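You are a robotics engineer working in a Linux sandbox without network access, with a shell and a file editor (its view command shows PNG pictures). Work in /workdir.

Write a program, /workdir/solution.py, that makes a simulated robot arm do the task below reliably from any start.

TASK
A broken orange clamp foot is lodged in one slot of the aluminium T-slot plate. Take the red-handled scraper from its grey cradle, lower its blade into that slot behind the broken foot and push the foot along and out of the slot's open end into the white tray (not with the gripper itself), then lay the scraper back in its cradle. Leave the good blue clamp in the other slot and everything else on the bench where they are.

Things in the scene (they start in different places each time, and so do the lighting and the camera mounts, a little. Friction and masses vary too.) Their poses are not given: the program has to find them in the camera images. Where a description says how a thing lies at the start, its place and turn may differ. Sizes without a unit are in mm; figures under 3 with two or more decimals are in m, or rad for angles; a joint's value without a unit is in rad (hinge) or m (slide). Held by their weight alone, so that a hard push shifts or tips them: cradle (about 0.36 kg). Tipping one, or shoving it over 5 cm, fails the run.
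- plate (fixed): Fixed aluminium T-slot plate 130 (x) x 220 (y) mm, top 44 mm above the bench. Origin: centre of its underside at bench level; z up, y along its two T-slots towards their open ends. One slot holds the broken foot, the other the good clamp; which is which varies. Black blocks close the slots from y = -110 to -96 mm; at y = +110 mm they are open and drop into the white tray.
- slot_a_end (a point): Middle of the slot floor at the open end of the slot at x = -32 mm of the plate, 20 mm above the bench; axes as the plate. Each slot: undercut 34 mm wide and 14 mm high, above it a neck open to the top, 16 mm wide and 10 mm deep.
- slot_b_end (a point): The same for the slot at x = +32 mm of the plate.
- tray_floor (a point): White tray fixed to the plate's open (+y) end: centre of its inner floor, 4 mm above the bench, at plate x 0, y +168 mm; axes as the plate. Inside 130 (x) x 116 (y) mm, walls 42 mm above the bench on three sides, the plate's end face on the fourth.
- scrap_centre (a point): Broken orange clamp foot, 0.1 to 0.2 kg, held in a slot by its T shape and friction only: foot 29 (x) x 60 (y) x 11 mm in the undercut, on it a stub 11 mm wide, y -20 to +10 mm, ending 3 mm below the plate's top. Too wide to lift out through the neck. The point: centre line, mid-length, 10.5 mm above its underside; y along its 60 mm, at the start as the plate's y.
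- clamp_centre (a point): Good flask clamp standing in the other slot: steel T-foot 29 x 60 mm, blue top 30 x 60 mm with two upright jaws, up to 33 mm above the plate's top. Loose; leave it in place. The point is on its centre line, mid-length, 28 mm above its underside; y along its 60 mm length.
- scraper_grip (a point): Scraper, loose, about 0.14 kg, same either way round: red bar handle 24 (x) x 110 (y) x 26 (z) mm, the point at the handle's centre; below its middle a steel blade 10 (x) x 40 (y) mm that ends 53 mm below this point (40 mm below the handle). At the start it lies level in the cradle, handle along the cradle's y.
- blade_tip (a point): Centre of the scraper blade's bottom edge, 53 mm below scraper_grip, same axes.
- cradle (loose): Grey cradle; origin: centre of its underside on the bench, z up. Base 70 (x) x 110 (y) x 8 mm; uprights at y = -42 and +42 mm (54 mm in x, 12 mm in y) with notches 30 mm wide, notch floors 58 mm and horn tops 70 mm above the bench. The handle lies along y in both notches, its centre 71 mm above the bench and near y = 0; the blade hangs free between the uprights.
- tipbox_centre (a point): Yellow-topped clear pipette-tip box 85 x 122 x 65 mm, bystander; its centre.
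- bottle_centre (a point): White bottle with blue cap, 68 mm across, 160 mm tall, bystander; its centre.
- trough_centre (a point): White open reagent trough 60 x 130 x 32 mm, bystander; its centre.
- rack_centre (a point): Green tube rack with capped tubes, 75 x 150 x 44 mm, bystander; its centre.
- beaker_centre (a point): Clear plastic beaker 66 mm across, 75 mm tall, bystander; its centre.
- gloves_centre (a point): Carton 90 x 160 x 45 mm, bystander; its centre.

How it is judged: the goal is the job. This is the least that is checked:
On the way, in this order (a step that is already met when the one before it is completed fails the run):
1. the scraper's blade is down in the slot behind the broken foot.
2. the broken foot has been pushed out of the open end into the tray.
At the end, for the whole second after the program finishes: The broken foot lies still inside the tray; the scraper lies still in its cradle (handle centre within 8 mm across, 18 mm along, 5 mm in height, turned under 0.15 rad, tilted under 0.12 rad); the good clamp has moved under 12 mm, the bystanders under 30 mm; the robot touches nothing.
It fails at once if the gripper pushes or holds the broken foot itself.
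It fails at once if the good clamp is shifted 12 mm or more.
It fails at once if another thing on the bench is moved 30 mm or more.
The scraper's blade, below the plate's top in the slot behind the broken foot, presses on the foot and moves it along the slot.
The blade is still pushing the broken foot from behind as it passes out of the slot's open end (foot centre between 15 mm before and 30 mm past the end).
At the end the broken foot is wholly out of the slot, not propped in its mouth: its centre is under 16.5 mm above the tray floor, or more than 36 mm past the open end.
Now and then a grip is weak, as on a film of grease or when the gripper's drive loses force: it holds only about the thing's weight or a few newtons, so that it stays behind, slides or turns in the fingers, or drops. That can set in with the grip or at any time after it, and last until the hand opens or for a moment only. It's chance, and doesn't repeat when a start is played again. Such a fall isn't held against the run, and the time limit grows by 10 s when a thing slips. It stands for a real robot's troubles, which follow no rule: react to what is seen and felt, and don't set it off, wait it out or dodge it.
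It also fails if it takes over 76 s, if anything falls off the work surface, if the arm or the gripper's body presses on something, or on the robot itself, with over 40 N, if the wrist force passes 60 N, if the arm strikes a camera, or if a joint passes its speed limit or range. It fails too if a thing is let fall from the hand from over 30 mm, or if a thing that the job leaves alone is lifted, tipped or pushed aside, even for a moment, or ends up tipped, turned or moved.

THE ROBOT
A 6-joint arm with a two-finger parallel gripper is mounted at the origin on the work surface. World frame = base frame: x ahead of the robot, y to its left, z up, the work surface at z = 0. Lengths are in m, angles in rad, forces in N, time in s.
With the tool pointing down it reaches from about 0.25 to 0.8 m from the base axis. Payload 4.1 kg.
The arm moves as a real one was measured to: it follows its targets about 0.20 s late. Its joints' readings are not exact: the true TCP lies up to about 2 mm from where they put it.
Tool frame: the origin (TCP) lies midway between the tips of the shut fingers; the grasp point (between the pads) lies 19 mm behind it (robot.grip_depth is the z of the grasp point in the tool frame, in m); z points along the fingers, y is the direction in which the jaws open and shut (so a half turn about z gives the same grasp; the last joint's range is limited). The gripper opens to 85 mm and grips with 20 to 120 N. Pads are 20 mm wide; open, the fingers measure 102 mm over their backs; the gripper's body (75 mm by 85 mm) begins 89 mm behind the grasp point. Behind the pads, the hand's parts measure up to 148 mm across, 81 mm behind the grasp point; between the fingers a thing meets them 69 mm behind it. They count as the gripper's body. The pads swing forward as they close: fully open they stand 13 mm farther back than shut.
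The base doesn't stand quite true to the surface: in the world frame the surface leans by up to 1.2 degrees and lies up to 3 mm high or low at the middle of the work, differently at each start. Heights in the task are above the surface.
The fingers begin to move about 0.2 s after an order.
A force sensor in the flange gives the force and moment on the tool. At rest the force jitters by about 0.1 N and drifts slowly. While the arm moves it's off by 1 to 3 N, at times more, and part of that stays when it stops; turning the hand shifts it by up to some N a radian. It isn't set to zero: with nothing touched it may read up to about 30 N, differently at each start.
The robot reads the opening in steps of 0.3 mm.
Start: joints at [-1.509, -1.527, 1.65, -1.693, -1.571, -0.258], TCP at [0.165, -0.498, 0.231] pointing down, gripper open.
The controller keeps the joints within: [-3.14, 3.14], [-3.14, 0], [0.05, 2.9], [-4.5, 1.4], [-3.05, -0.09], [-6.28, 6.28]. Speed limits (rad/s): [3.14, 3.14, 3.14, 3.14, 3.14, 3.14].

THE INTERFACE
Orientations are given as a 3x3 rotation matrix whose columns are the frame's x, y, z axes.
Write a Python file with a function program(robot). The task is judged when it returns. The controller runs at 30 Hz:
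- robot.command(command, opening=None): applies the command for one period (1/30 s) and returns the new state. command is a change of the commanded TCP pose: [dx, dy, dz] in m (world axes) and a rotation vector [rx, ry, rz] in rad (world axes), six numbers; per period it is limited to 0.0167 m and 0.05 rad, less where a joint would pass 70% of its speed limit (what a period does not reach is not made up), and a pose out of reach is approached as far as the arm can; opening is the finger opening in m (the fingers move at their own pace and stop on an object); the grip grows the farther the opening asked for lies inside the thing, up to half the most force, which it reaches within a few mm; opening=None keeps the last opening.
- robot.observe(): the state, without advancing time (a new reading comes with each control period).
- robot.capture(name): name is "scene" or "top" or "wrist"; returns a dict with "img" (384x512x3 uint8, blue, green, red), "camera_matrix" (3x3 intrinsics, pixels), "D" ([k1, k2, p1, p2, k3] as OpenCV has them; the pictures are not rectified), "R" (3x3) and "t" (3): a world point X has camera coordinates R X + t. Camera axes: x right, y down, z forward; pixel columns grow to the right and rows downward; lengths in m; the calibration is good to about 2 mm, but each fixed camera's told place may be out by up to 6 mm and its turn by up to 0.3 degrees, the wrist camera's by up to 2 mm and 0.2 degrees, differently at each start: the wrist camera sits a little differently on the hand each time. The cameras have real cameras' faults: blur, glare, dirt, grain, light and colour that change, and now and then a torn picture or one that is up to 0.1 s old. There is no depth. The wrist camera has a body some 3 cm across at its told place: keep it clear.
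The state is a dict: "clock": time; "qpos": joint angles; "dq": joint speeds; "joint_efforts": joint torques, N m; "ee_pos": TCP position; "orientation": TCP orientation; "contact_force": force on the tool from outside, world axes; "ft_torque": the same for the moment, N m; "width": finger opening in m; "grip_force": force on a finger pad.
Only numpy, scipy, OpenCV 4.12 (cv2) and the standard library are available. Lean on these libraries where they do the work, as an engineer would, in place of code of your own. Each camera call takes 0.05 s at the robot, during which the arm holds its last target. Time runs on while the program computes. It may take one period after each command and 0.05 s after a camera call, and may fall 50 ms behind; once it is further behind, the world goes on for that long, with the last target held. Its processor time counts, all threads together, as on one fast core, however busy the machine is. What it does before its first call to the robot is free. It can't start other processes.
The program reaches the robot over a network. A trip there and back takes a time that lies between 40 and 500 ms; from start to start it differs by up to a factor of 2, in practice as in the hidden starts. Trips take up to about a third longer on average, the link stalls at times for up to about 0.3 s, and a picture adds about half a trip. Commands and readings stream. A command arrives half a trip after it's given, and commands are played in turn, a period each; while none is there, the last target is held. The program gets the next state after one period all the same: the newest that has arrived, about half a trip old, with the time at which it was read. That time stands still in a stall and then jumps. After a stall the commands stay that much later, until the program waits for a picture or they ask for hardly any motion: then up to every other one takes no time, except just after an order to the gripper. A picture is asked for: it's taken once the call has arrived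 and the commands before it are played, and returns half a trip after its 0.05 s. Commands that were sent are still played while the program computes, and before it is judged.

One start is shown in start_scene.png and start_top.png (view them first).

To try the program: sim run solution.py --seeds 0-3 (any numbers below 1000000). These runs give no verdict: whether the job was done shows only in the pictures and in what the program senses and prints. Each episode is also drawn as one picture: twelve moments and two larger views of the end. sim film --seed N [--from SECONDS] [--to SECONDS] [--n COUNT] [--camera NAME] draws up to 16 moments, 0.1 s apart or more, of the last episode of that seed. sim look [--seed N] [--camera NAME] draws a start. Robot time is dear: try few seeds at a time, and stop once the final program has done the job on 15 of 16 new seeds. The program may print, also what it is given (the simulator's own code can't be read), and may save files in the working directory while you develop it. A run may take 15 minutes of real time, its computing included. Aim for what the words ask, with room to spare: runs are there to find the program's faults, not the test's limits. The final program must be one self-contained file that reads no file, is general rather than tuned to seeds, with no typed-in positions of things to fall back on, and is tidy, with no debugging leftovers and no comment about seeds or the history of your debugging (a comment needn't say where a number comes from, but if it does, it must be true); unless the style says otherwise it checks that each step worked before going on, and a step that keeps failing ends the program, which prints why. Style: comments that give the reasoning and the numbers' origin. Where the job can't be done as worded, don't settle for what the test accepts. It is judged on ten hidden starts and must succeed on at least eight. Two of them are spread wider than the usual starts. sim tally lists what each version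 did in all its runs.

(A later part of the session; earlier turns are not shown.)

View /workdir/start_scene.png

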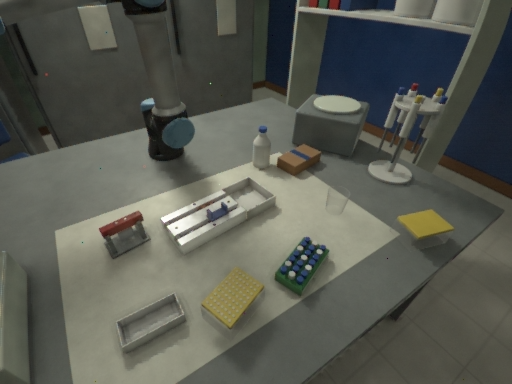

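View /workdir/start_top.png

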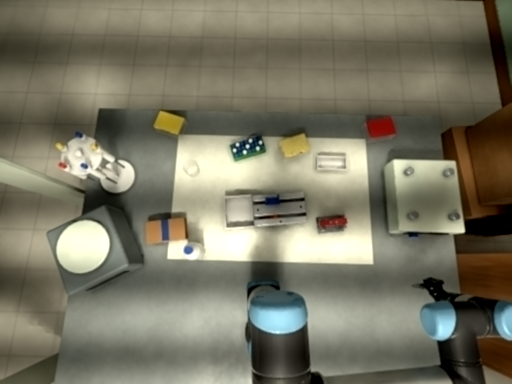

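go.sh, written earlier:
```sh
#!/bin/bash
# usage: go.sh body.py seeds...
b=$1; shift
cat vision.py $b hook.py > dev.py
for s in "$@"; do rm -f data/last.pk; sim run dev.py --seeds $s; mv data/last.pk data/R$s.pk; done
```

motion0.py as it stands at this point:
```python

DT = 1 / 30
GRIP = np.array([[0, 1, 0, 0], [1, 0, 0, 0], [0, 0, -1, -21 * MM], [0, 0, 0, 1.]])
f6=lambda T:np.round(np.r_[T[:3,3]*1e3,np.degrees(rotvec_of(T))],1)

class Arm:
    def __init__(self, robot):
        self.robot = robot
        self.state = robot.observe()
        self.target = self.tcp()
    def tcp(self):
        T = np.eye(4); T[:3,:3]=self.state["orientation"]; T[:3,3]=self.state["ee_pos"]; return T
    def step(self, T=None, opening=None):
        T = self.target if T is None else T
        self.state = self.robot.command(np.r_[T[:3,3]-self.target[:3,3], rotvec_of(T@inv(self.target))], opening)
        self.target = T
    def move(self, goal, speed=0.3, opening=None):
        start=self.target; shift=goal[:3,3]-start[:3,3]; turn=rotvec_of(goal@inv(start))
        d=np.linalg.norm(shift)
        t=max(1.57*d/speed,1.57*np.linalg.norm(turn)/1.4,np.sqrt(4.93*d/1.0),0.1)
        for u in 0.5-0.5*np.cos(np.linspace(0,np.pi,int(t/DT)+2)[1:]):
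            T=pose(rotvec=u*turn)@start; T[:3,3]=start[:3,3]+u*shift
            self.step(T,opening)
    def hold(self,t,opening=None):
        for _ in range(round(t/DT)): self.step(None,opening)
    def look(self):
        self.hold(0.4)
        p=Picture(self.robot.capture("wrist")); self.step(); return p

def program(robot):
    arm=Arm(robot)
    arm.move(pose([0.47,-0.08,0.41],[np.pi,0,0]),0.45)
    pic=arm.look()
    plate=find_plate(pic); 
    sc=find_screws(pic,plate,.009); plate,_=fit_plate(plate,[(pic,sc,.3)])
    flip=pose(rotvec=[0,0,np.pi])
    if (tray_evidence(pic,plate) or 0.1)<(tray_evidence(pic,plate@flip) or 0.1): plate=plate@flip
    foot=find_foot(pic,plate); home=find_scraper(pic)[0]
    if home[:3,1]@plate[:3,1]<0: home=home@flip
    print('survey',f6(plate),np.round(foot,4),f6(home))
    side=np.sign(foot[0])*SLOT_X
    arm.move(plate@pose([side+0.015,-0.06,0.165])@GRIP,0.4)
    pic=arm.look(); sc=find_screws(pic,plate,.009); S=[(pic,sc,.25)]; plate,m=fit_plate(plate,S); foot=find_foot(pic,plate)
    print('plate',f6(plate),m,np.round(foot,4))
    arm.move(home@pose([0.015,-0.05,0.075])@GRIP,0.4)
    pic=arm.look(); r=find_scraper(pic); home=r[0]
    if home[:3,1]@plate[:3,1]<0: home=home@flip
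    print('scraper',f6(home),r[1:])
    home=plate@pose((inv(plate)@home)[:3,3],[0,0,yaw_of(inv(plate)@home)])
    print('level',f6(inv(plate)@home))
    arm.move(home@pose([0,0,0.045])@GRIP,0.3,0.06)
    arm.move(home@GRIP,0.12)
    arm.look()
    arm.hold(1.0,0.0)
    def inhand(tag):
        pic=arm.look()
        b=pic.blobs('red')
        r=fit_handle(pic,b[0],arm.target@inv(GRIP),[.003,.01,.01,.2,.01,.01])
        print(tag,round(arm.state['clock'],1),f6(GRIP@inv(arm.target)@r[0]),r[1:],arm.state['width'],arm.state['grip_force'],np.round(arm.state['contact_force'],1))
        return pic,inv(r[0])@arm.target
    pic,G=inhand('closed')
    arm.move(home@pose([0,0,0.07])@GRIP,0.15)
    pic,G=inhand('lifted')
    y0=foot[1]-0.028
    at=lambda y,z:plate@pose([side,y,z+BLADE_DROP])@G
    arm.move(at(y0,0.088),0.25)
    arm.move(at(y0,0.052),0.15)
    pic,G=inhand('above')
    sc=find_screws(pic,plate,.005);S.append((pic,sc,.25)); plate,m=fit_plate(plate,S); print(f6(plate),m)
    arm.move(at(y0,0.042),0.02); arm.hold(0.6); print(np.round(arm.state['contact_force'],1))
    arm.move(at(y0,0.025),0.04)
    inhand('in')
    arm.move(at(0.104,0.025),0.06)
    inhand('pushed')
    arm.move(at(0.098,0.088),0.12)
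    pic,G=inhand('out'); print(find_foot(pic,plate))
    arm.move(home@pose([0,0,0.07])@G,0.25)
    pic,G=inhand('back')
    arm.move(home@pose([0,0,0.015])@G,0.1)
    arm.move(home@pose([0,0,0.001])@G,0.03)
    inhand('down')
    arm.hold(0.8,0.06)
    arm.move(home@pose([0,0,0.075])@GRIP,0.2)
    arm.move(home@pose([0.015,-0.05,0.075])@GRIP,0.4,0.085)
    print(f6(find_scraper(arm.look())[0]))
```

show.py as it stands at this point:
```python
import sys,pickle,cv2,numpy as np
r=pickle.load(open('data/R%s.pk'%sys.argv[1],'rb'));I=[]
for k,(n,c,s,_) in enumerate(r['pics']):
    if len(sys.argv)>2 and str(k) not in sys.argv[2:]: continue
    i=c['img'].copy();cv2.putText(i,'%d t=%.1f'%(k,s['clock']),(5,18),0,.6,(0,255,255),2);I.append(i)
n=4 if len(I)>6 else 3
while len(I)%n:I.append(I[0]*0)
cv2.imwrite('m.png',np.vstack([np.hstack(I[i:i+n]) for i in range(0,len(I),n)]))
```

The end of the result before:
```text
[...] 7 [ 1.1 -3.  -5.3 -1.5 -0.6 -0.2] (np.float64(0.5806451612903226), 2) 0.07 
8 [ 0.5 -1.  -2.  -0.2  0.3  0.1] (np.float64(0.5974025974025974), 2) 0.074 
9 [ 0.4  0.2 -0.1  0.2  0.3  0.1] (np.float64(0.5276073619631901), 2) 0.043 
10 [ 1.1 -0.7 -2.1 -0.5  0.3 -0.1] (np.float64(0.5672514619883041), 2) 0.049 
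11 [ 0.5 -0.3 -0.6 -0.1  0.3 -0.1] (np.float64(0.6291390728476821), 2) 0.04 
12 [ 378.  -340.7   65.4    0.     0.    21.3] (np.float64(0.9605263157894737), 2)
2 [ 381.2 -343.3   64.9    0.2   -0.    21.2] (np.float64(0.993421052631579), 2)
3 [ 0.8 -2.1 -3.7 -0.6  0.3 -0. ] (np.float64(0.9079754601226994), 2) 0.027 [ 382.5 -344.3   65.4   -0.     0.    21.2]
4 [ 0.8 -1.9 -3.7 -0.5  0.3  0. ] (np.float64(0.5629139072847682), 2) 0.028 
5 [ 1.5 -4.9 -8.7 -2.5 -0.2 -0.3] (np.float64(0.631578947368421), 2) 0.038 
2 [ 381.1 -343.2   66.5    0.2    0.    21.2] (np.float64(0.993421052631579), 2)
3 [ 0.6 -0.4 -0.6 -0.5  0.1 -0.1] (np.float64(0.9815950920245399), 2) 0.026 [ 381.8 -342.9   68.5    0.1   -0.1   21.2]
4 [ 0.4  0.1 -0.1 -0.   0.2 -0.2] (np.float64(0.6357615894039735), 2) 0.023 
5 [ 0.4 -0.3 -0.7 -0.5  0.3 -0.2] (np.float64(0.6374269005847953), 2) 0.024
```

```bash
cd /workdir; sed -i "s/^HANDLE_ROUNDING.*/HANDLE_ROUNDING = 3 * MM/" vision.py; sed -i 's/^DT = 1/np.set_printoptions(suppress=True,precision=2,linewidth=200,legacy="1.25")\nDT = 1/; s/\[.003,.01,.01,.2,.01,.01\]/[.003,.004,.003,.05,.005,.005]/' motion0.py; ./go.sh motion0.py 1 2 3 4 7 11 2>&1 | grep -v "^1 run"
```

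```text
seed 1: ran (34.1 s, 0.08 s of it while the program computed)
  peaks (forces smoothed over 0.04 s; joint_speed as a share of its limit): {'wrist_N': 5.73, 'joint_speed': 0.39}
  printed:
    survey [626.6 -13.6  -1.5   0.    0.1  13.3] [ 0.03 -0.03  0.03] [ 572.  -283.1   66.9   -0.2   -1.5  -20.2]
    plate [623.8 -19.6  -1.5   0.3   0.2  13.4] [array([0.08, 0.1 , 0.22, 0.07])] [ 0.03 -0.03  0.03]
    scraper [ 566.4 -287.1   68.4    0.2    0.2  -20.4] (0.993421052631579, 2)
    level [-118.3 -246.5   70.7    0.    -0.   -33.8]
    closed 11.0 [-0.9 -1.7 -1.4 -1.4 -0.2 -0.2] (0.5739644970414202, 2) 0.021623999999999997 61.92139506340027 [-3.1  6.1  2.3]
    lifted 12.4 [-1.5  0.1  0.6 -0.4  0.   0. ] (0.6143790849673203, 2) 0.021623999999999997 61.40388607978821 [-2.5  5.9 -3.1]
    above 15.1 [-1.6 -0.6 -0.1 -0.5  0.1 -0. ] (0.6987951807228916, 2) 0.021623999999999997 61.390178203582764 [-6.3  5.1 -2.7]
    [623.7 -19.7  -1.2   0.1   0.4  13.5] [array([0.31, 0.11, 0.12, 0.14]), array([0.4 , 0.12, 0.06, 0.36])]
    [-6.7  5.  -2.5]
    in 17.9 [-1.6 -0.4  0.  -0.5  0.1 -0. ] (0.6710526315789473, 2) 0.021623999999999997 61.40050649642944 [-6.1  5.5 -3. ]
    pushed 22.9 [-1.9  0.3  1.1  0.1  0.4  0.2] (0.6687898089171974, 2) 0.021623999999999997 61.38173460960388 [-5.8  5.5 -3. ]
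    out 24.5 [-1.6 -0.1  0.2 -0.2  0.2  0.1] (0.5974025974025974, 2) 0.021623999999999997 61.38141989707947 [-6.4  5.7 -3.7]
    (0.03141552538689357, 0.11632368106853765, 0.17150303058229702)
    back 27.6 [-1.6  0.4  0.6 -0.5  0.   0. ] (0.6225165562913907, 2) 0.021623999999999997 61.37744665145874 [-2.8  6.4 -3.6]
    down 29.9 [-1.1 -1.4 -1.1 -1.7 -0.2 -0.2] (0.5620915032679739, 2) 0.021623999999999997 61.75430417060852 [-3.2  6.7  1.4]
    [ 566.2 -287.1   68.7    0.4    0.1  -20.4]
seed 1 drawn, picture: /workdir/pics/film_7_1.png
seed 2: ran (34.44 s, 0.05 s of it while the program computed)
  peaks (forces smoothed over 0.04 s; joint_speed as a share of its limit): {'wrist_N': 32.81, 'joint_speed': 0.43}
  printed:
    survey [646.4   7.3   0.    0.2  -0.  -11.3] [0.03 0.01 0.04] [ 613.9 -265.    63.1    0.3   -0.1   27.3]
    plate [646.    4.9  -0.5   1.    0.1 -11.2] [array([0.16, 0.03, 0.14, 0.08])] [0.03 0.01 0.06]
    scraper [ 611.  -267.6   63.1    0.7   -0.    27.1] (1.0, 2)
    level [  18.4 -273.    68.3   -0.    -0.    38.4]
    closed 11.0 [ 0.9 -2.2 -0.9 -1.3 -0.  -0.3] (0.592814371257485, 2) 0.021623999999999997 62.49564528465271 [-3.7 -0.4 -4.1]
    lifted 12.5 [ 0.8 -2.2 -2.1 -1.4 -0.  -0.4] (0.6071428571428571, 2) 0.021623999999999997 61.983500719070435 [-3.9 -0.3 -8.5]
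    above 15.4 [ 0.2 -0.7  0.9 -0.3  0.1 -0.3] (0.5833333333333334, 2) 0.021623999999999997 61.95733308792114 [-3.2  1.4 -7.5]
    [645.8   4.9  -0.6   0.9   0.4 -11.3] [array([0.24, 0.14, 0.18, 0.09]), array([0.29, 0.39])]
    [-3.6  0.9 -8.1]
    in 18.7 [ 1.3 -1.   3.8  0.2  0.1 -0.1] (0.5695364238410596, 2) 0.021623999999999997 65.66731095314026 [-12.    0.1  25.6]
    pushed 22.8 [-0.3  0.9  3.3  0.8  0.3 -0. ] (0.7218934911242604, 2) 0.021623999999999997 61.97600841522217 [-3.5 -0.4 -8.2]
    out 24.5 [ 0.3 -1.  -0.1 -0.6  0.1 -0.3] (0.6818181818181818, 2) 0.021623999999999997 61.97632312774658 [-2.9  1.1 -8.2]
    (0.03031953698090682, 0.11604641138540008, 0.1711130286306342)
    back 27.7 [ 1.3 -1.9 -2.1 -1.5 -0.  -0.4] (0.6071428571428571, 2) 0.021623999999999997 61.980178356170654 [-4.1 -0.3 -7.9]
    down 30.1 [ 0.8 -2.5 -2.3 -1.7 -0.  -0.4] (0.6488095238095238, 2) 0.021623999999999997 62.014256715774536 [-4.5 -0.4 -8. ]
    [ 608.4 -266.4   63.6    0.7    0.    27.4]
seed 2 drawn, picture: /workdir/pics/film_8_2.png
seed 3: ran (34.51 s, 0.06 s of it while the program computed)
  peaks (forces smoothed over 0.04 s; joint_speed as a share of its limit): {'wrist_N': 8.21, 'joint_speed': 0.42}
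  printed:
    survey [609.1 -73.8  -1.4   0.1   0.    2.8] [ 0.03 -0.03  0.03] [ 427.5 -272.4   65.2    0.5   -0.2  -12.1]
    plate [606.9 -76.7  -0.5   0.5  -1.1   2.9] [array([0.06, 0.18, 0.53, 0.15])] [ 0.03 -0.03  0.03]
    scraper [ 422.7 -274.8   63.4    0.6   -0.3  -12. ] (0.9944444444444445, 2)
    level [-192.6 -188.1   69.1   -0.    -0.   -14.9]
    closed 11.0 [ 0.4 -0.8  0.1  0.1  0.  -0.3] (0.6423841059602649, 2) 0.021623999999999997 60.91494083404541 [-1.8 -1.   5.9]
    lifted 12.5 [ 0.1 -0.3 -0.4  0.4  0.1 -0.2] (0.631578947368421, 2) 0.021623999999999997 60.2111542224884 [-0.5 -2.3 -1.7]
    above 15.5 [ 0.2 -0.5 -0.1  0.1  0.1 -0.1] (0.5620915032679739, 2) 0.021623999999999997 60.19859790802002 [-0.7 -2.5 -1.1]
    [607.8 -76.8  -0.3   0.5  -2.2   2.9] [array([0.24, 0.27, 0.18, 0.2 ]), array([0.24, 0.1 , 1.12, 0.32])]
    [-1.  -2.4 -1.5]
    in 18.3 [ 0.2 -0.6 -0.4 -0.1  0.  -0.1] (0.5294117647058824, 2) 0.021623999999999997 60.2235209941864 [ 0.1 -2.3 -0.8]
    pushed 23.2 [ 0.1 -0.5 -0.1  0.1  0.1 -0.2] (0.49032258064516127, 2) 0.021623999999999997 60.18959999084473 [ 0.2 -2.  -1.4]
    out 24.8 [ 0.2 -0.6 -0.5  0.   0.  -0.2] (0.49032258064516127, 2) 0.021623999999999997 60.18993616104126 [-0.3 -2.3 -1.6]
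    (0.030695232903638906, 0.11614861449007088, 0.17219285725549868)
    back 27.9 [ 0.2 -0.1 -0.2  0.3  0.  -0.2] (0.6381578947368421, 2) 0.021623999999999997 60.18418908119202 [-0.5 -2.1 -2.2]
    down 30.3 [ 0.1 -0.6 -0.3  0.2  0.  -0.2] (0.6423841059602649, 2) 0.021623999999999997 60.20353674888611 [-0.4 -1.7 -0.1]
    [ 421.7 -274.3   63.7    0.7   -0.2  -12. ]
seed 3 drawn, picture: /workdir/pics/film_9_3.png
seed 4: ran (33.54 s, 0.06 s of it while the program computed)
  peaks (forces smoothed over 0.04 s; joint_speed as a share of its limit): {'wrist_N': 5.36, 'joint_speed': 0.45}
  printed:
    survey [572.2  10.3   1.4   0.1   0.  -11.5] [ 0.03 -0.01  0.05] [ 540.8 -235.7   69.5    0.1   -0.1   27.4]
    plate [570.6   8.1   1.1  -0.1  -0.2 -11.4] [array([0.06, 0.06, 0.11, 0.07])] [ 0.03 -0.01  0.05]
    scraper [ 535.4 -238.2   69.4    0.2    0.2   27.6] (0.9934640522875817, 2)
    level [  14.3 -248.5   68.    -0.     0.    39. ]
    closed 10.5 [ 0.7 -4.1 -3.6 -2.4 -0.  -0.3] (0.5822784810126582, 2) 0.021623999999999997 61.7184054851532 [0.9 4.6 2.8]
    lifted 12.0 [ 0.6 -4.1 -4.8 -2.5 -0.  -0.3] (0.618421052631579, 2) 0.021623999999999997 61.23526453971863 [ 1.7  5.  -3.8]
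    above 14.6 [-0.1  0.3  0.7  3.9  0.1  0.2] (0.5526315789473685, 2) 0.021623999999999997 61.27334475517273 [ 2.4  2.5 -2.2]
    [570.8   8.    1.3  -0.2  -0.  -11.4] [array([0.33, 0.29, 0.13, 0.41]), array([0.2 , 0.29, 1.24])]
    [ 1.3  2.2 -3. ]
    in 18.0 [ 0.6 -2.5 -4.4  2.3 -0.  -0. ] (0.5534591194968553, 2) 0.021623999999999997 61.22152090072632 [ 2.7  2.7 -2.7]
    pushed 22.4 [ 0.5 -2.2 -3.7  2.5  0.1  0. ] (0.5894039735099338, 2) 0.021623999999999997 61.25632882118225 [ 2.3  2.5 -2.6]
    out 24.0 [ 0.1  0.2 -0.4  3.9  0.1  0.3] (0.5823529411764706, 2) 0.021623999999999997 61.25261306762695 [ 1.5  2.6 -3.4]
    (0.030801497846370228, 0.11713996922788303, 0.17191384374152877)
    back 27.0 [ 0.7 -3.6 -3.8 -2.5 -0.1 -0.3] (0.6, 2) 0.021623999999999997 61.20226979255676 [ 0.4  5.9 -3.5]
    down 29.3 [ 0.6 -3.3 -3.8 -1.3 -0.1 -0.2] (0.5914634146341463, 2) 0.021623999999999997 61.197906732559204 [ 0.6  5.5 -3. ]
    [ 532.3 -235.3   69.8    0.2    0.3   28.2]
seed 4 drawn, picture: /workdir/pics/film_10_4.png
seed 7: ran (39.57 s)
  peaks (forces smoothed over 0.04 s; joint_speed as a share of its limit): {'wrist_N': 5.16, 'joint_speed': 0.34}
  printed:
    survey [530.9 167.    5.7   0.7  -0.1  -7.3] [ 0.03 -0.01  0.05] [ 458.5 -418.9   64.9    0.2    0.9   29.1]
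    plate [531.5 165.3   4.2   0.6  -0.4  -7.3] [array([0.08, 0.14, 0.14, 0.29])] [ 0.03 -0.01  0.05]
    scraper [ 451.3 -423.9   62.1    0.5   -0.2   28.8] (0.9944444444444445, 2)
    level [  -4.7 -594.    64.6   -0.     0.    36. ]
    closed 12.1 [-0.4  0.1  1.8  0.5 -0.  -0.1] (0.6369047619047619, 2) 0.021623999999999997 61.69175148010254 [-3.6 -8.   4.2]
    lifted 13.6 [-0.4  0.1  0.6  0.3 -0.  -0.1] (0.6369047619047619, 2) 0.021623999999999997 61.23739242553711 [-3.5 -8.1 -1. ]
    above 18.4 [-0.3 -1.2 -0.8 -0.3 -0.1 -0.2] (0.5308641975308642, 3) 0.021623999999999997 61.23790383338928 [-4.9 -6.8 -0.5]
    [531.8 165.6   4.    1.2  -0.5  -7.3] [array([0.27, 0.32, 0.28, 0.22]), array([4.67, 0.18, 0.15, 2.3 ])]
    [-4.8 -5.9 -1.3]
    in 21.2 [-0.3 -1.2 -1.2 -0.2 -0.  -0.1] (0.5705128205128205, 1) 0.021623999999999997 61.19275689125061 [-5.  -6.2 -0.1]
    pushed 25.9 [ 0.4 -1.2 -3.9 -2.2 -0.1 -0.4] (0.4876543209876543, 0) 0.021623999999999997 61.214057207107544 [-4.2 -6.6  0.5]
    out 27.5 [-0.   0.3 -3.   1.4 -0.  -0. ] (0.6022727272727273, 0) 0.021623999999999997 61.21496558189392 [-4.4 -6.5 -1.4]
    (0.03161911516791092, 0.11622199592851526, 0.17159956893950373)
    back 32.7 [-0.3  0.3  0.9  0.3 -0.  -0.1] (0.6390532544378699, 2) 0.021623999999999997 61.17454648017883 [-4.5 -7.1 -1.2]
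    down 35.3 [-0.4  0.2  1.7  0.5 -0.  -0.1] (0.6390532544378699, 2) 0.021623999999999997 61.780890226364136 [-5.1 -7.5  4.8]
    [ 450.9 -424.4   62.3    0.6   -0.1   28.8]
seed 7 drawn, picture: /workdir/pics/film_11_7.png
seed 11: ran (33.81 s, 0.06 s of it while the program computed)
  peaks (forces smoothed over 0.04 s; joint_speed as a share of its limit): {'wrist_N': 4.63, 'joint_speed': 0.39}
  printed:
    survey [575.9   5.4  -1.6   0.   -0.  -12.9] [-0.03  0.01  0.07] [ 567.8 -336.3   64.6   -0.2   -0.1   10.2]
    plate [577.    4.   -2.2  -0.2  -0.1 -13. ] [array([0.14, 0.09, 0.05, 0.22])] [-0.03  0.01  0.07]
    scraper [ 564.8 -336.5   67.4    0.1    0.2   10.4] (0.974025974025974, 2)
    level [  64.5 -334.8   68.5    0.     0.    23.4]
    closed 10.5 [ 0.6 -0.7  0.7 -0.1  0.1 -0.1] (0.5766871165644172, 4) 0.021623999999999997 62.40904475351272 [-3.3  8.1  0. ]
    lifted 12.0 [ 0.5 -1.5 -1.3 -0.8  0.1 -0.1] (0.5253164556962026, 2) 0.021623999999999997 61.96250555390179 [-2.2  7.1 -4.4]
    above 15.4 [ 0.4 -0.5  1.5 -0.2  0.1 -0.3] (0.6073619631901841, 2) 0.021623999999999997 61.91144217468718 [-2.   7.  -3.7]
    [576.7   4.   -2.7  -0.2   0.6 -12.9] [array([0.34, 0.09, 0.2 , 0.25]), array([0.72, 0.3 , 0.14, 0.32])]
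    [-2.1  6.8 -3.8]
    in 18.4 [ 0.3 -0.3  1.3  0.   0.1 -0.2] (0.5214723926380368, 2) 0.021623999999999997 61.99491231093816 [-1.   6.5 -4.7]
    pushed 22.3 [ 0.1 -0.3  1.3  0.1  0.2 -0.2] (0.6227544910179641, 2) 0.021623999999999997 61.95337414741516 [-1.8  6.9 -4.5]
    out 23.9 [ 0.4 -0.5  0.6 -0.3  0.1 -0. ] (0.5620915032679739, 3) 0.021623999999999997 61.953163146972656 [-2.1  7.1 -4.6]
    (-0.0322480110517466, 0.11705213070841045, 0.17187374042468756)
    back 27.4 [ 0.6 -1.5 -1.4 -0.8  0.1 -0. ] (0.5185185185185185, 2) 0.021623999999999997 61.95998668670654 [-2.4  7.5 -4.2]
    down 29.7 [ 0.3 -0.8 -0.  -0.3  0.  -0.2] (0.4873417721518987, 2) 0.021623999999999997 61.97664499282837 [-2.9  6.8 -3. ]
    [ 563.6 -335.    67.2    0.1    0.2   10.6]
seed 11 drawn, picture: /workdir/pics/film_12_11.png
```

```bash
cd /workdir; python3 - <<'E'
import pickle,cv2,numpy as np
def z(sd,k,x,y,w=130,h=230,f=3):
    I=pickle.load(open('data/R%d.pk'%sd,'rb'))['pics'][k][1]['img'];return cv2.resize(I[y:y+h,x:x+w],None,fx=f,fy=f,interpolation=cv2.INTER_CUBIC)
cv2.imwrite('m.png',np.vstack([np.hstack([z(2,1,170,10),z(2,6,200,100),z(2,7,200,100),z(3,1,170,10),z(3,6,200,100)]),np.hstack([z(4,5,215,110),z(4,6,215,110),z(7,6,200,110),z(7,8,215,110),z(11,4,215,110)])]))
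r=pickle.load(open('data/R2.pk','rb'))
for c,o,s in r['log'][::3]: print(round(s['clock'],2),np.round(s['ee_pos']*1e3,1),np.round(s['contact_force'],1),np.round(s['ft_torque'],2),round(s['width']*1e3,1),round(s['grip_force'],1)) if 17<s['clock']<21 else 0
E
```

View /workdir/m.png

```text
17.08 [673.8 -20.   71.9] [-3.6  0.9 -8.1] [ 0.01  0.06 -0.01] 21.6 62.0
17.14 [673.8 -20.   71.8] [-3.2  0.7 -8.4] [ 0.    0.07 -0.  ] 21.6 62.0
17.25 [673.8 -20.   71.8] [-3.4  0.6 -8.4] [ 0.01  0.08 -0.01] 21.6 62.0
17.4 [673.8 -20.   71.8] [-3.8  0.7 -8.5] [ 0.01  0.07 -0.01] 21.6 62.0
17.48 [673.9 -20.   71.8] [-3.4  0.7 -8.5] [ 0.01  0.08 -0.02] 21.6 62.0
17.58 [673.9 -20.   71.3] [-3.5  0.3 -7.9] [ 0.01  0.07 -0.01] 21.6 62.0
17.66 [673.9 -20.   70.4] [-3.4  0.5 -8. ] [ 0.    0.07 -0.01] 21.6 62.0
17.75 [673.8 -19.9  68.6] [-3.5  1.1 -8.8] [0.   0.08 0.  ] 21.6 62.0
17.89 [673.9 -19.9  65.1] [-3.5  1.2 -8.4] [ 0.    0.07 -0.  ] 21.6 62.0
18.0 [673.8 -19.8  61.6] [-2.9  0.9 -8. ] [-0.02  0.07  0.01] 21.6 62.0
18.1 [673.8 -19.9  58.7] [-7.1 -0.5  5.2] [-0.22  1.16  0.07] 21.6 63.5
18.2 [674.6 -20.2  58.2] [-9.1 -0.3 17.8] [0.01 1.95 0.13] 21.6 64.8
18.74 [675.  -20.3  57.9] [-12.1   0.1  25.7] [0.11 2.91 0.2 ] 21.6 65.7
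18.81 [675.  -20.3  57.9] [-12.2  -0.3  25.6] [0.11 2.92 0.21] 21.6 65.7
18.93 [675.  -20.3  57.9] [-12.1  -0.4  25.8] [0.11 2.91 0.21] 21.6 65.7
18.97 [675.  -20.3  57.9] [-12.    0.2  25.6] [0.11 2.92 0.2 ] 21.6 65.7
19.12 [675.1 -20.3  57.9] [-9.5 -0.5 24.1] [-0.01  2.05  0.14] 21.6 65.5
19.25 [675.3 -20.1  58. ] [-10.   -1.4  24.3] [-0.42  2.16  0.15] 21.6 65.5
19.31 [675.3 -20.   58. ] [-9.9 -1.8 24.4] [-0.55  2.21  0.14] 21.6 65.5
19.43 [675.5 -19.7  58.1] [-7.3 -3.6 22.9] [-1.15  1.35  0.08] 21.6 65.5
19.53 [676.1 -18.9  58.2] [-5.3 -6.2 21.8] [-1.9   0.66  0.01] 21.6 65.3
19.64 [676.6 -17.2  58.3] [-5.1 -6.  20.3] [-1.77  0.32 -0.02] 21.6 65.2
19.73 [677.1 -15.4  58.4] [-5.3 -8.4 23.9] [-2.28  0.58 -0.02] 21.6 65.5
19.83 [677.7 -12.4  58.5] [-5.1 -7.3 22.3] [-2.01  0.5   0.  ] 21.6 65.4
19.93 [678.3  -9.4  58.6] [-5.1 -6.8 22.1] [-2.03  0.47  0.  ] 21.6 65.5
20.03 [679.1  -5.5  58.6] [-5.3 -7.3 22.7] [-2.    0.47  0.01] 21.6 65.5
20.12 [679.8  -2.1  58.7] [-4.9 -7.2 22.6] [-2.01  0.47 -0.01] 21.6 65.4
20.24 [680.9   3.6  58.8] [-4.7 -7.  21.7] [-2.    0.47  0.  ] 21.6 65.4
20.32 [681.7   7.6  58.8] [-4.6 -7.6 22.5] [-2.    0.45  0.  ] 21.6 65.4
20.45 [683.   14.   58.9] [-4.8 -7.3 22.4] [-1.99  0.46 -0.  ] 21.6 65.4
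20.52 [683.7  17.6  59. ] [-5.5 -7.6 21.6] [-1.98  0.45  0.  ] 21.6 65.4
20.62 [684.9  23.6  59. ] [-5.3 -7.  21.5] [-1.98  0.45 -0.  ] 21.6 65.4
20.71 [685.8  28.3  59.1] [-4.2 -6.7 21.6] [-1.96  0.46 -0.  ] 21.6 65.4
20.82 [687.2  35.1  59.2] [-5.8 -7.1 22.4] [-1.96  0.44 -0.  ] 21.6 65.4
20.93 [688.4  41.4  59.3] [-4.7 -6.3 21.8] [-1.96  0.45  0.01] 21.6 65.4
```

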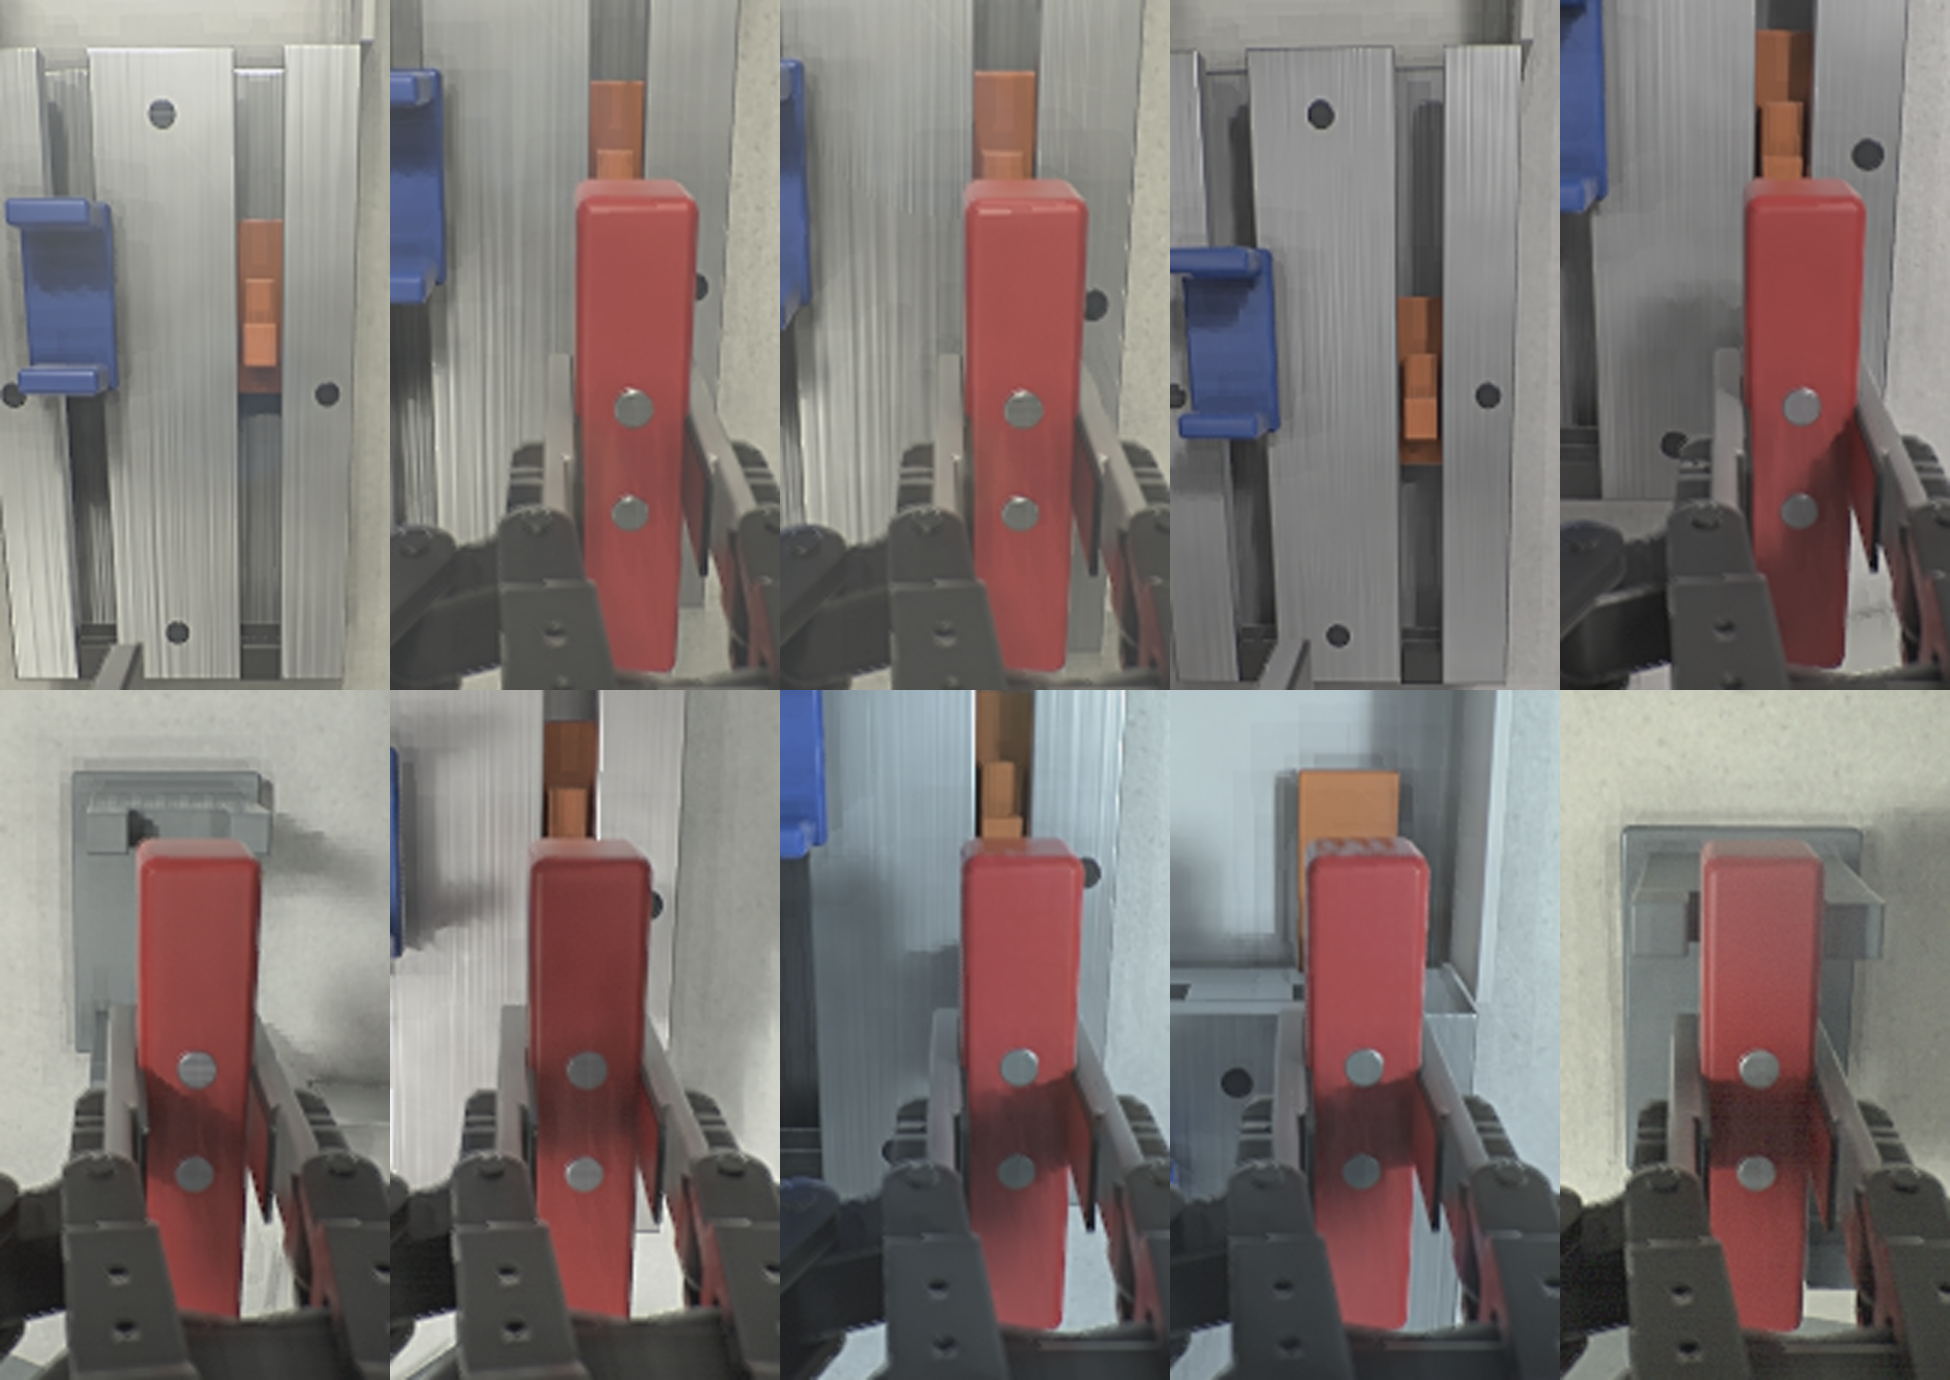

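```bash
cd /workdir; cat > t4.py <<'E'
exec(open('vision.py').read()+open('motion0.py').read())
import pickle,sys,time
def rivets(pic,outline):
    zoom,pad=3,4
    x, y, w, h = cv2.boundingRect(outline)
    x0, y0 = max(x - pad, 0), max(y - pad, 0)
    crop = cv2.GaussianBlur(pic.img[y0:y + h + pad, x0:x + w + pad],(0,0),.6)
    patch = cv2.fillPoly(np.zeros(crop.shape[:2], np.uint8), [outline - (x0, y0)], 1)
    r=(crop[...,2]-crop[...,1])/(crop[...,2]+5)
    mask=(cv2.resize(r,None,fx=3,fy=3)>.45*np.median(r[patch>0])).astype('u1')
    cs,tree=cv2.findContours(mask, cv2.RETR_CCOMP, cv2.CHAIN_APPROX_NONE);out=[]
    for c,n in zip(cs,tree[0]):
        m=cv2.moments(c)
        if n[3]>=0 and m['m00']>max(50,.6*np.pi*cv2.minEnclosingCircle(c)[1]**2): out.append(np.r_[(np.array([m['m10'],m['m01']])/m['m00']+.5)/3-.5+(x0,y0),2*np.sqrt(m['m00']/9/np.pi)])
    return np.array(sorted(out,key=lambda q:q[1]))
for sd in (0,1,2,3,4,7,11):
    r=pickle.load(open('data/R%s.pk'%sd,'rb'));P=[Picture(c[1]) for c in r['pics']]
    R=[rivets(p,p.blobs('red')[0]) if p.blobs('red') else None for p in P]
    print(sd,[np.round(x.ravel(),1) for x in R[3:12]])
    a,b=[x[x[:,2]>.75*x[:,2].max()] for x in (R[2],R[3])]
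    X=cv2.triangulatePoints(P[2].P,P[3].P,a[:,:2].T,b[:,:2].T);X=(X[:3]/X[3]).T
    for k in (2,3):
        T=find_scraper(P[k])[0];print('   ',apply(inv(T),X).ravel()*1e3,np.linalg.norm(X[0]-X[1])*1e3)
    pl=find_plate(P[0]);pl,_=fit_plate(pl,[(P[0],find_screws(P[0],pl,.009),.3)]);s1=find_screws(P[1],pl,.009);pl,_=fit_plate(pl,[(P[1],s1,.25)]);s2=find_screws(P[7],pl,.005)
    print('    rivet above plate plane',apply(inv(pl),X)[:,2]*1e3)
    for i in s1:
        if i in s2:
            X=cv2.triangulatePoints(P[1].P,P[7].P,s1[i],s2[i]);print('      screw',i,apply(inv(pl),(X[:3]/X[3]).T)*1e3)
E
python3 t4.py
```

```text
0 [array([280.8, 234.6,  12.8, 279.9, 269.3,  11.7]), array([280.7, 234.6,  12.6, 279.9, 269.2,  11.6]), array([280.7, 234.6,  12.6, 279.9, 269.2,  11.6]), array([280.6, 234.6,  12.7, 279.7, 269.3,  12. ]), array([280.6, 234.6,  12.7, 279.8, 269.3,  12.1]), array([280.6, 234.5,  12.7, 279.8, 269.3,  12.2]), array([280.6, 234.5,  12.7, 279.8, 269.3,  12.2]), array([280.7, 234.6,  12.6, 279.9, 269.2,  11.6]), array([280.7, 234.5,  12.6, 279.9, 269.2,  11.6])]
    [  0.29  12.53  17.03   0.35 -11.51  16.72] 24.04255615829889
    [ -0.43  12.45  14.91  -0.34 -11.59  14.58] 24.04255615829889
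    rivet above plate plane [84.27 84.15]
      screw 1 [[ 0.61 89.52 46.91]]
      screw 2 [[-55.7   -0.16  44.26]]
      screw 3 [[56.19  0.2  44.89]]
1 [array([280.8, 235.2,  12.8, 280. , 270.1,  12.2]), array([277.7, 235.3,  12.8, 277.1, 269.9,  12.7]), array([277.8, 235.3,  12.8, 277.1, 269.9,  12.6]), array([277.8, 235.1,  12.6, 277. , 270.1,  12.2]), array([277.8, 235.1,  12.6, 277. , 270.1,  12.3]), array([277.7, 235.1,  12.6, 277. , 270. ,  12.3]), array([277.8, 235.2,  12.7, 277. , 270.1,  12.3]), array([277.7, 235.3,  12.8, 277.1, 269.9,  12.7]), array([277.7, 235.1,  12.8, 277.1, 269.9,  12.7])]
    [  0.2   12.36  15.66   0.24 -11.64  15.63] 23.997938079596956
    [ -0.2   12.4   14.65  -0.22 -11.59  14.47] 23.997938079596956
    rivet above plate plane [86.41 86.35]
      screw 0 [[  5.56 -77.16  72.98]]
      screw 1 [[-0.18 90.46 42.14]]
      screw 2 [[-54.79   0.13  47.82]]
      screw 3 [[56.04 -0.28 42.3 ]]
2 [array([280.5, 236. ,  12.9, 279.6, 271.1,  12.1]), array([280.7, 235.9,  12.9, 280.2, 271.1,  12.8]), array([280.7, 235.9,  12.8, 280.1, 271.1,  12.7]), array([280.6, 235.9,  12.7, 279.7, 271. ,  11.9]), array([280.6, 236.2,  12.6, 279.6, 271.1,  11.8]), array([280.7, 235.9,  12.7, 279.6, 271. ,  11.9]), array([280.7, 235.8,  12.7, 279.6, 271. ,  11.8]), array([280.8, 235.9,  12.8, 280.1, 271.1,  12.8]), array([280.8, 235.9,  12.9, 280.2, 271.1,  12.8])]
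    [ -0.04  12.29  16.5   -0.01 -11.52  16.78] 23.814187487840744
    [-0.57 13.96 17.46 -0.42 -9.86 17.35] 23.814187487840744
    rivet above plate plane [84.74 85.1 ]
      screw 1 [[ 0.48 89.1  48.27]]
      screw 2 [[-57.24  -0.16  42.05]]
      screw 3 [[56.16  0.32 46.39]]
3 [array([281.1, 235.4,  12.6, 280.3, 270.3,  11.6]), array([280.2, 235.4,  12.5, 279.5, 270.3,  11.9]), array([280.2, 235.3,  12.5, 279.5, 270.3,  11.9]), array([280.1, 235.3,  12.4, 279.6, 270.3,  12.3]), array([280.1, 235.3,  12.4, 279.6, 270.3,  12.3]), array([280.2, 235.3,  12.4, 279.5, 270.3,  12.4]), array([280.2, 235.3,  12.4, 279.6, 270.3,  12.5]), array([280.2, 235.3,  12.5, 279.5, 270.3,  11.9]), array([280.2, 235.3,  12.5, 279.5, 270.2,  11.9])]
    [  0.12  12.33  15.91   0.21 -11.64  15.79] 23.96538198595606
    [ -0.61  13.08  15.88  -0.49 -10.88  15.81] 23.96538198595606
    rivet above plate plane [85.04 84.95]
      screw 0 [[  0.42 -89.1   46.04]]
      screw 1 [[-0.17 90.31 42.81]]
      screw 2 [[-51.7    1.    54.08]]
      screw 3 [[55.82 -0.12 45.24]]
4 [array([281.6, 236.2,  12.6, 280.5, 271.4,  12.1]), array([280.2, 236.3,  12.6, 279.4, 271.1,  12.5]), array([280.2, 236.3,  12.7, 279.4, 271.1,  12.4]), array([280.2, 236.5,  13.2, 279.3, 271.2,  12. ]), array([280.2, 236.5,  13.1, 279.3, 271.3,  11.9]), array([280.3, 236.5,  13. , 279.4, 271.3,  12.1]), array([280.3, 236.5,  12.9, 279.4, 271.3,  12.2]), array([280.2, 236.3,  12.7, 279.5, 271.2,  12.3]), array([280.2, 236.2,  12.6, 279.5, 271.1,  12.7])]
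    [  0.46  12.37  16.7    0.35 -11.51  17.14] 23.88149258821727
    [ -0.33  13.24  16.09  -0.43 -10.64  16.32] 23.88149258821727
    rivet above plate plane [84.79 85.09]
      screw 1 [[ 0.83 88.5  50.78]]
      screw 2 [[-54.91   0.13  46.39]]
      screw 3 [[55.89  0.08 44.71]]
7 [array([280.8, 235.5,  13. , 279.9, 270.2,  12.2]), array([279.4, 235.6,  13.1, 278.5, 270.1,  12.2]), array([279.4, 235.6,  13.1, 278.5, 270.1,  12.1]), array([279.4, 235.4,  12.6, 278.4, 270.2,  12.6]), array([279.4, 235.5,  12.6, 278.4, 270.2,  12.6]), array([279.4, 235.6,  12.9, 278.4, 270.1,  12.6]), array([279.5, 235.7,  12.8, 278.4, 270.1,  12.6]), array([279.4, 235.6,  13.1, 278.6, 270.1,  12.1]), array([279.4, 235.7,  13.1, 278.5, 270.1,  12.1])]
    [  0.1   12.27  15.68   0.16 -11.81  15.29] 24.08576208470311
    [ -0.34  12.1   14.22  -0.23 -11.98  13.73] 24.08576208470311
    rivet above plate plane [80.31 79.88]
      screw 1 [[ 1.24 87.22 55.95]]
      screw 2 [[-55.34   0.2   45.44]]
      screw 3 [[55.89 -0.02 46.53]]
11 [array([281. , 236.1,  13.1, 279.9, 270.7,  12.7]), array([281. , 236.1,  13. , 280. , 270.6,  12.5]), array([281. , 236.1,  13. , 280. , 270.5,  12.3]), array([281.1, 236.1,  13.2, 279.9, 271. ,  11.9]), array([281.1, 236.2,  13.2, 279.9, 271. ,  11.9]), array([281. , 236.2,  13.2, 280. , 271. ,  12. ]), array([281.1, 236.2,  13.2, 280. , 271. ,  12. ]), array([280.9, 236.1,  13. , 280.1, 270.5,  12.3]), array([281. , 236.1,  13.1, 280.1, 270.5,  12.5])]
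    [  0.22  12.32  16.34   0.17 -11.7   15.91] 24.029633324681882
    [ -0.34  13.51  16.97  -0.36 -10.51  16.3 ] 24.029633324681882
    rivet above plate plane [84.88 84.33]
      screw 0 [[  0.02 -89.98  43.96]]
      screw 1 [[-0.36 89.24 46.63]]
      screw 2 [[-55.88  -0.02  44.36]]
      screw 3 [[56.1   0.09 43.55]]
```

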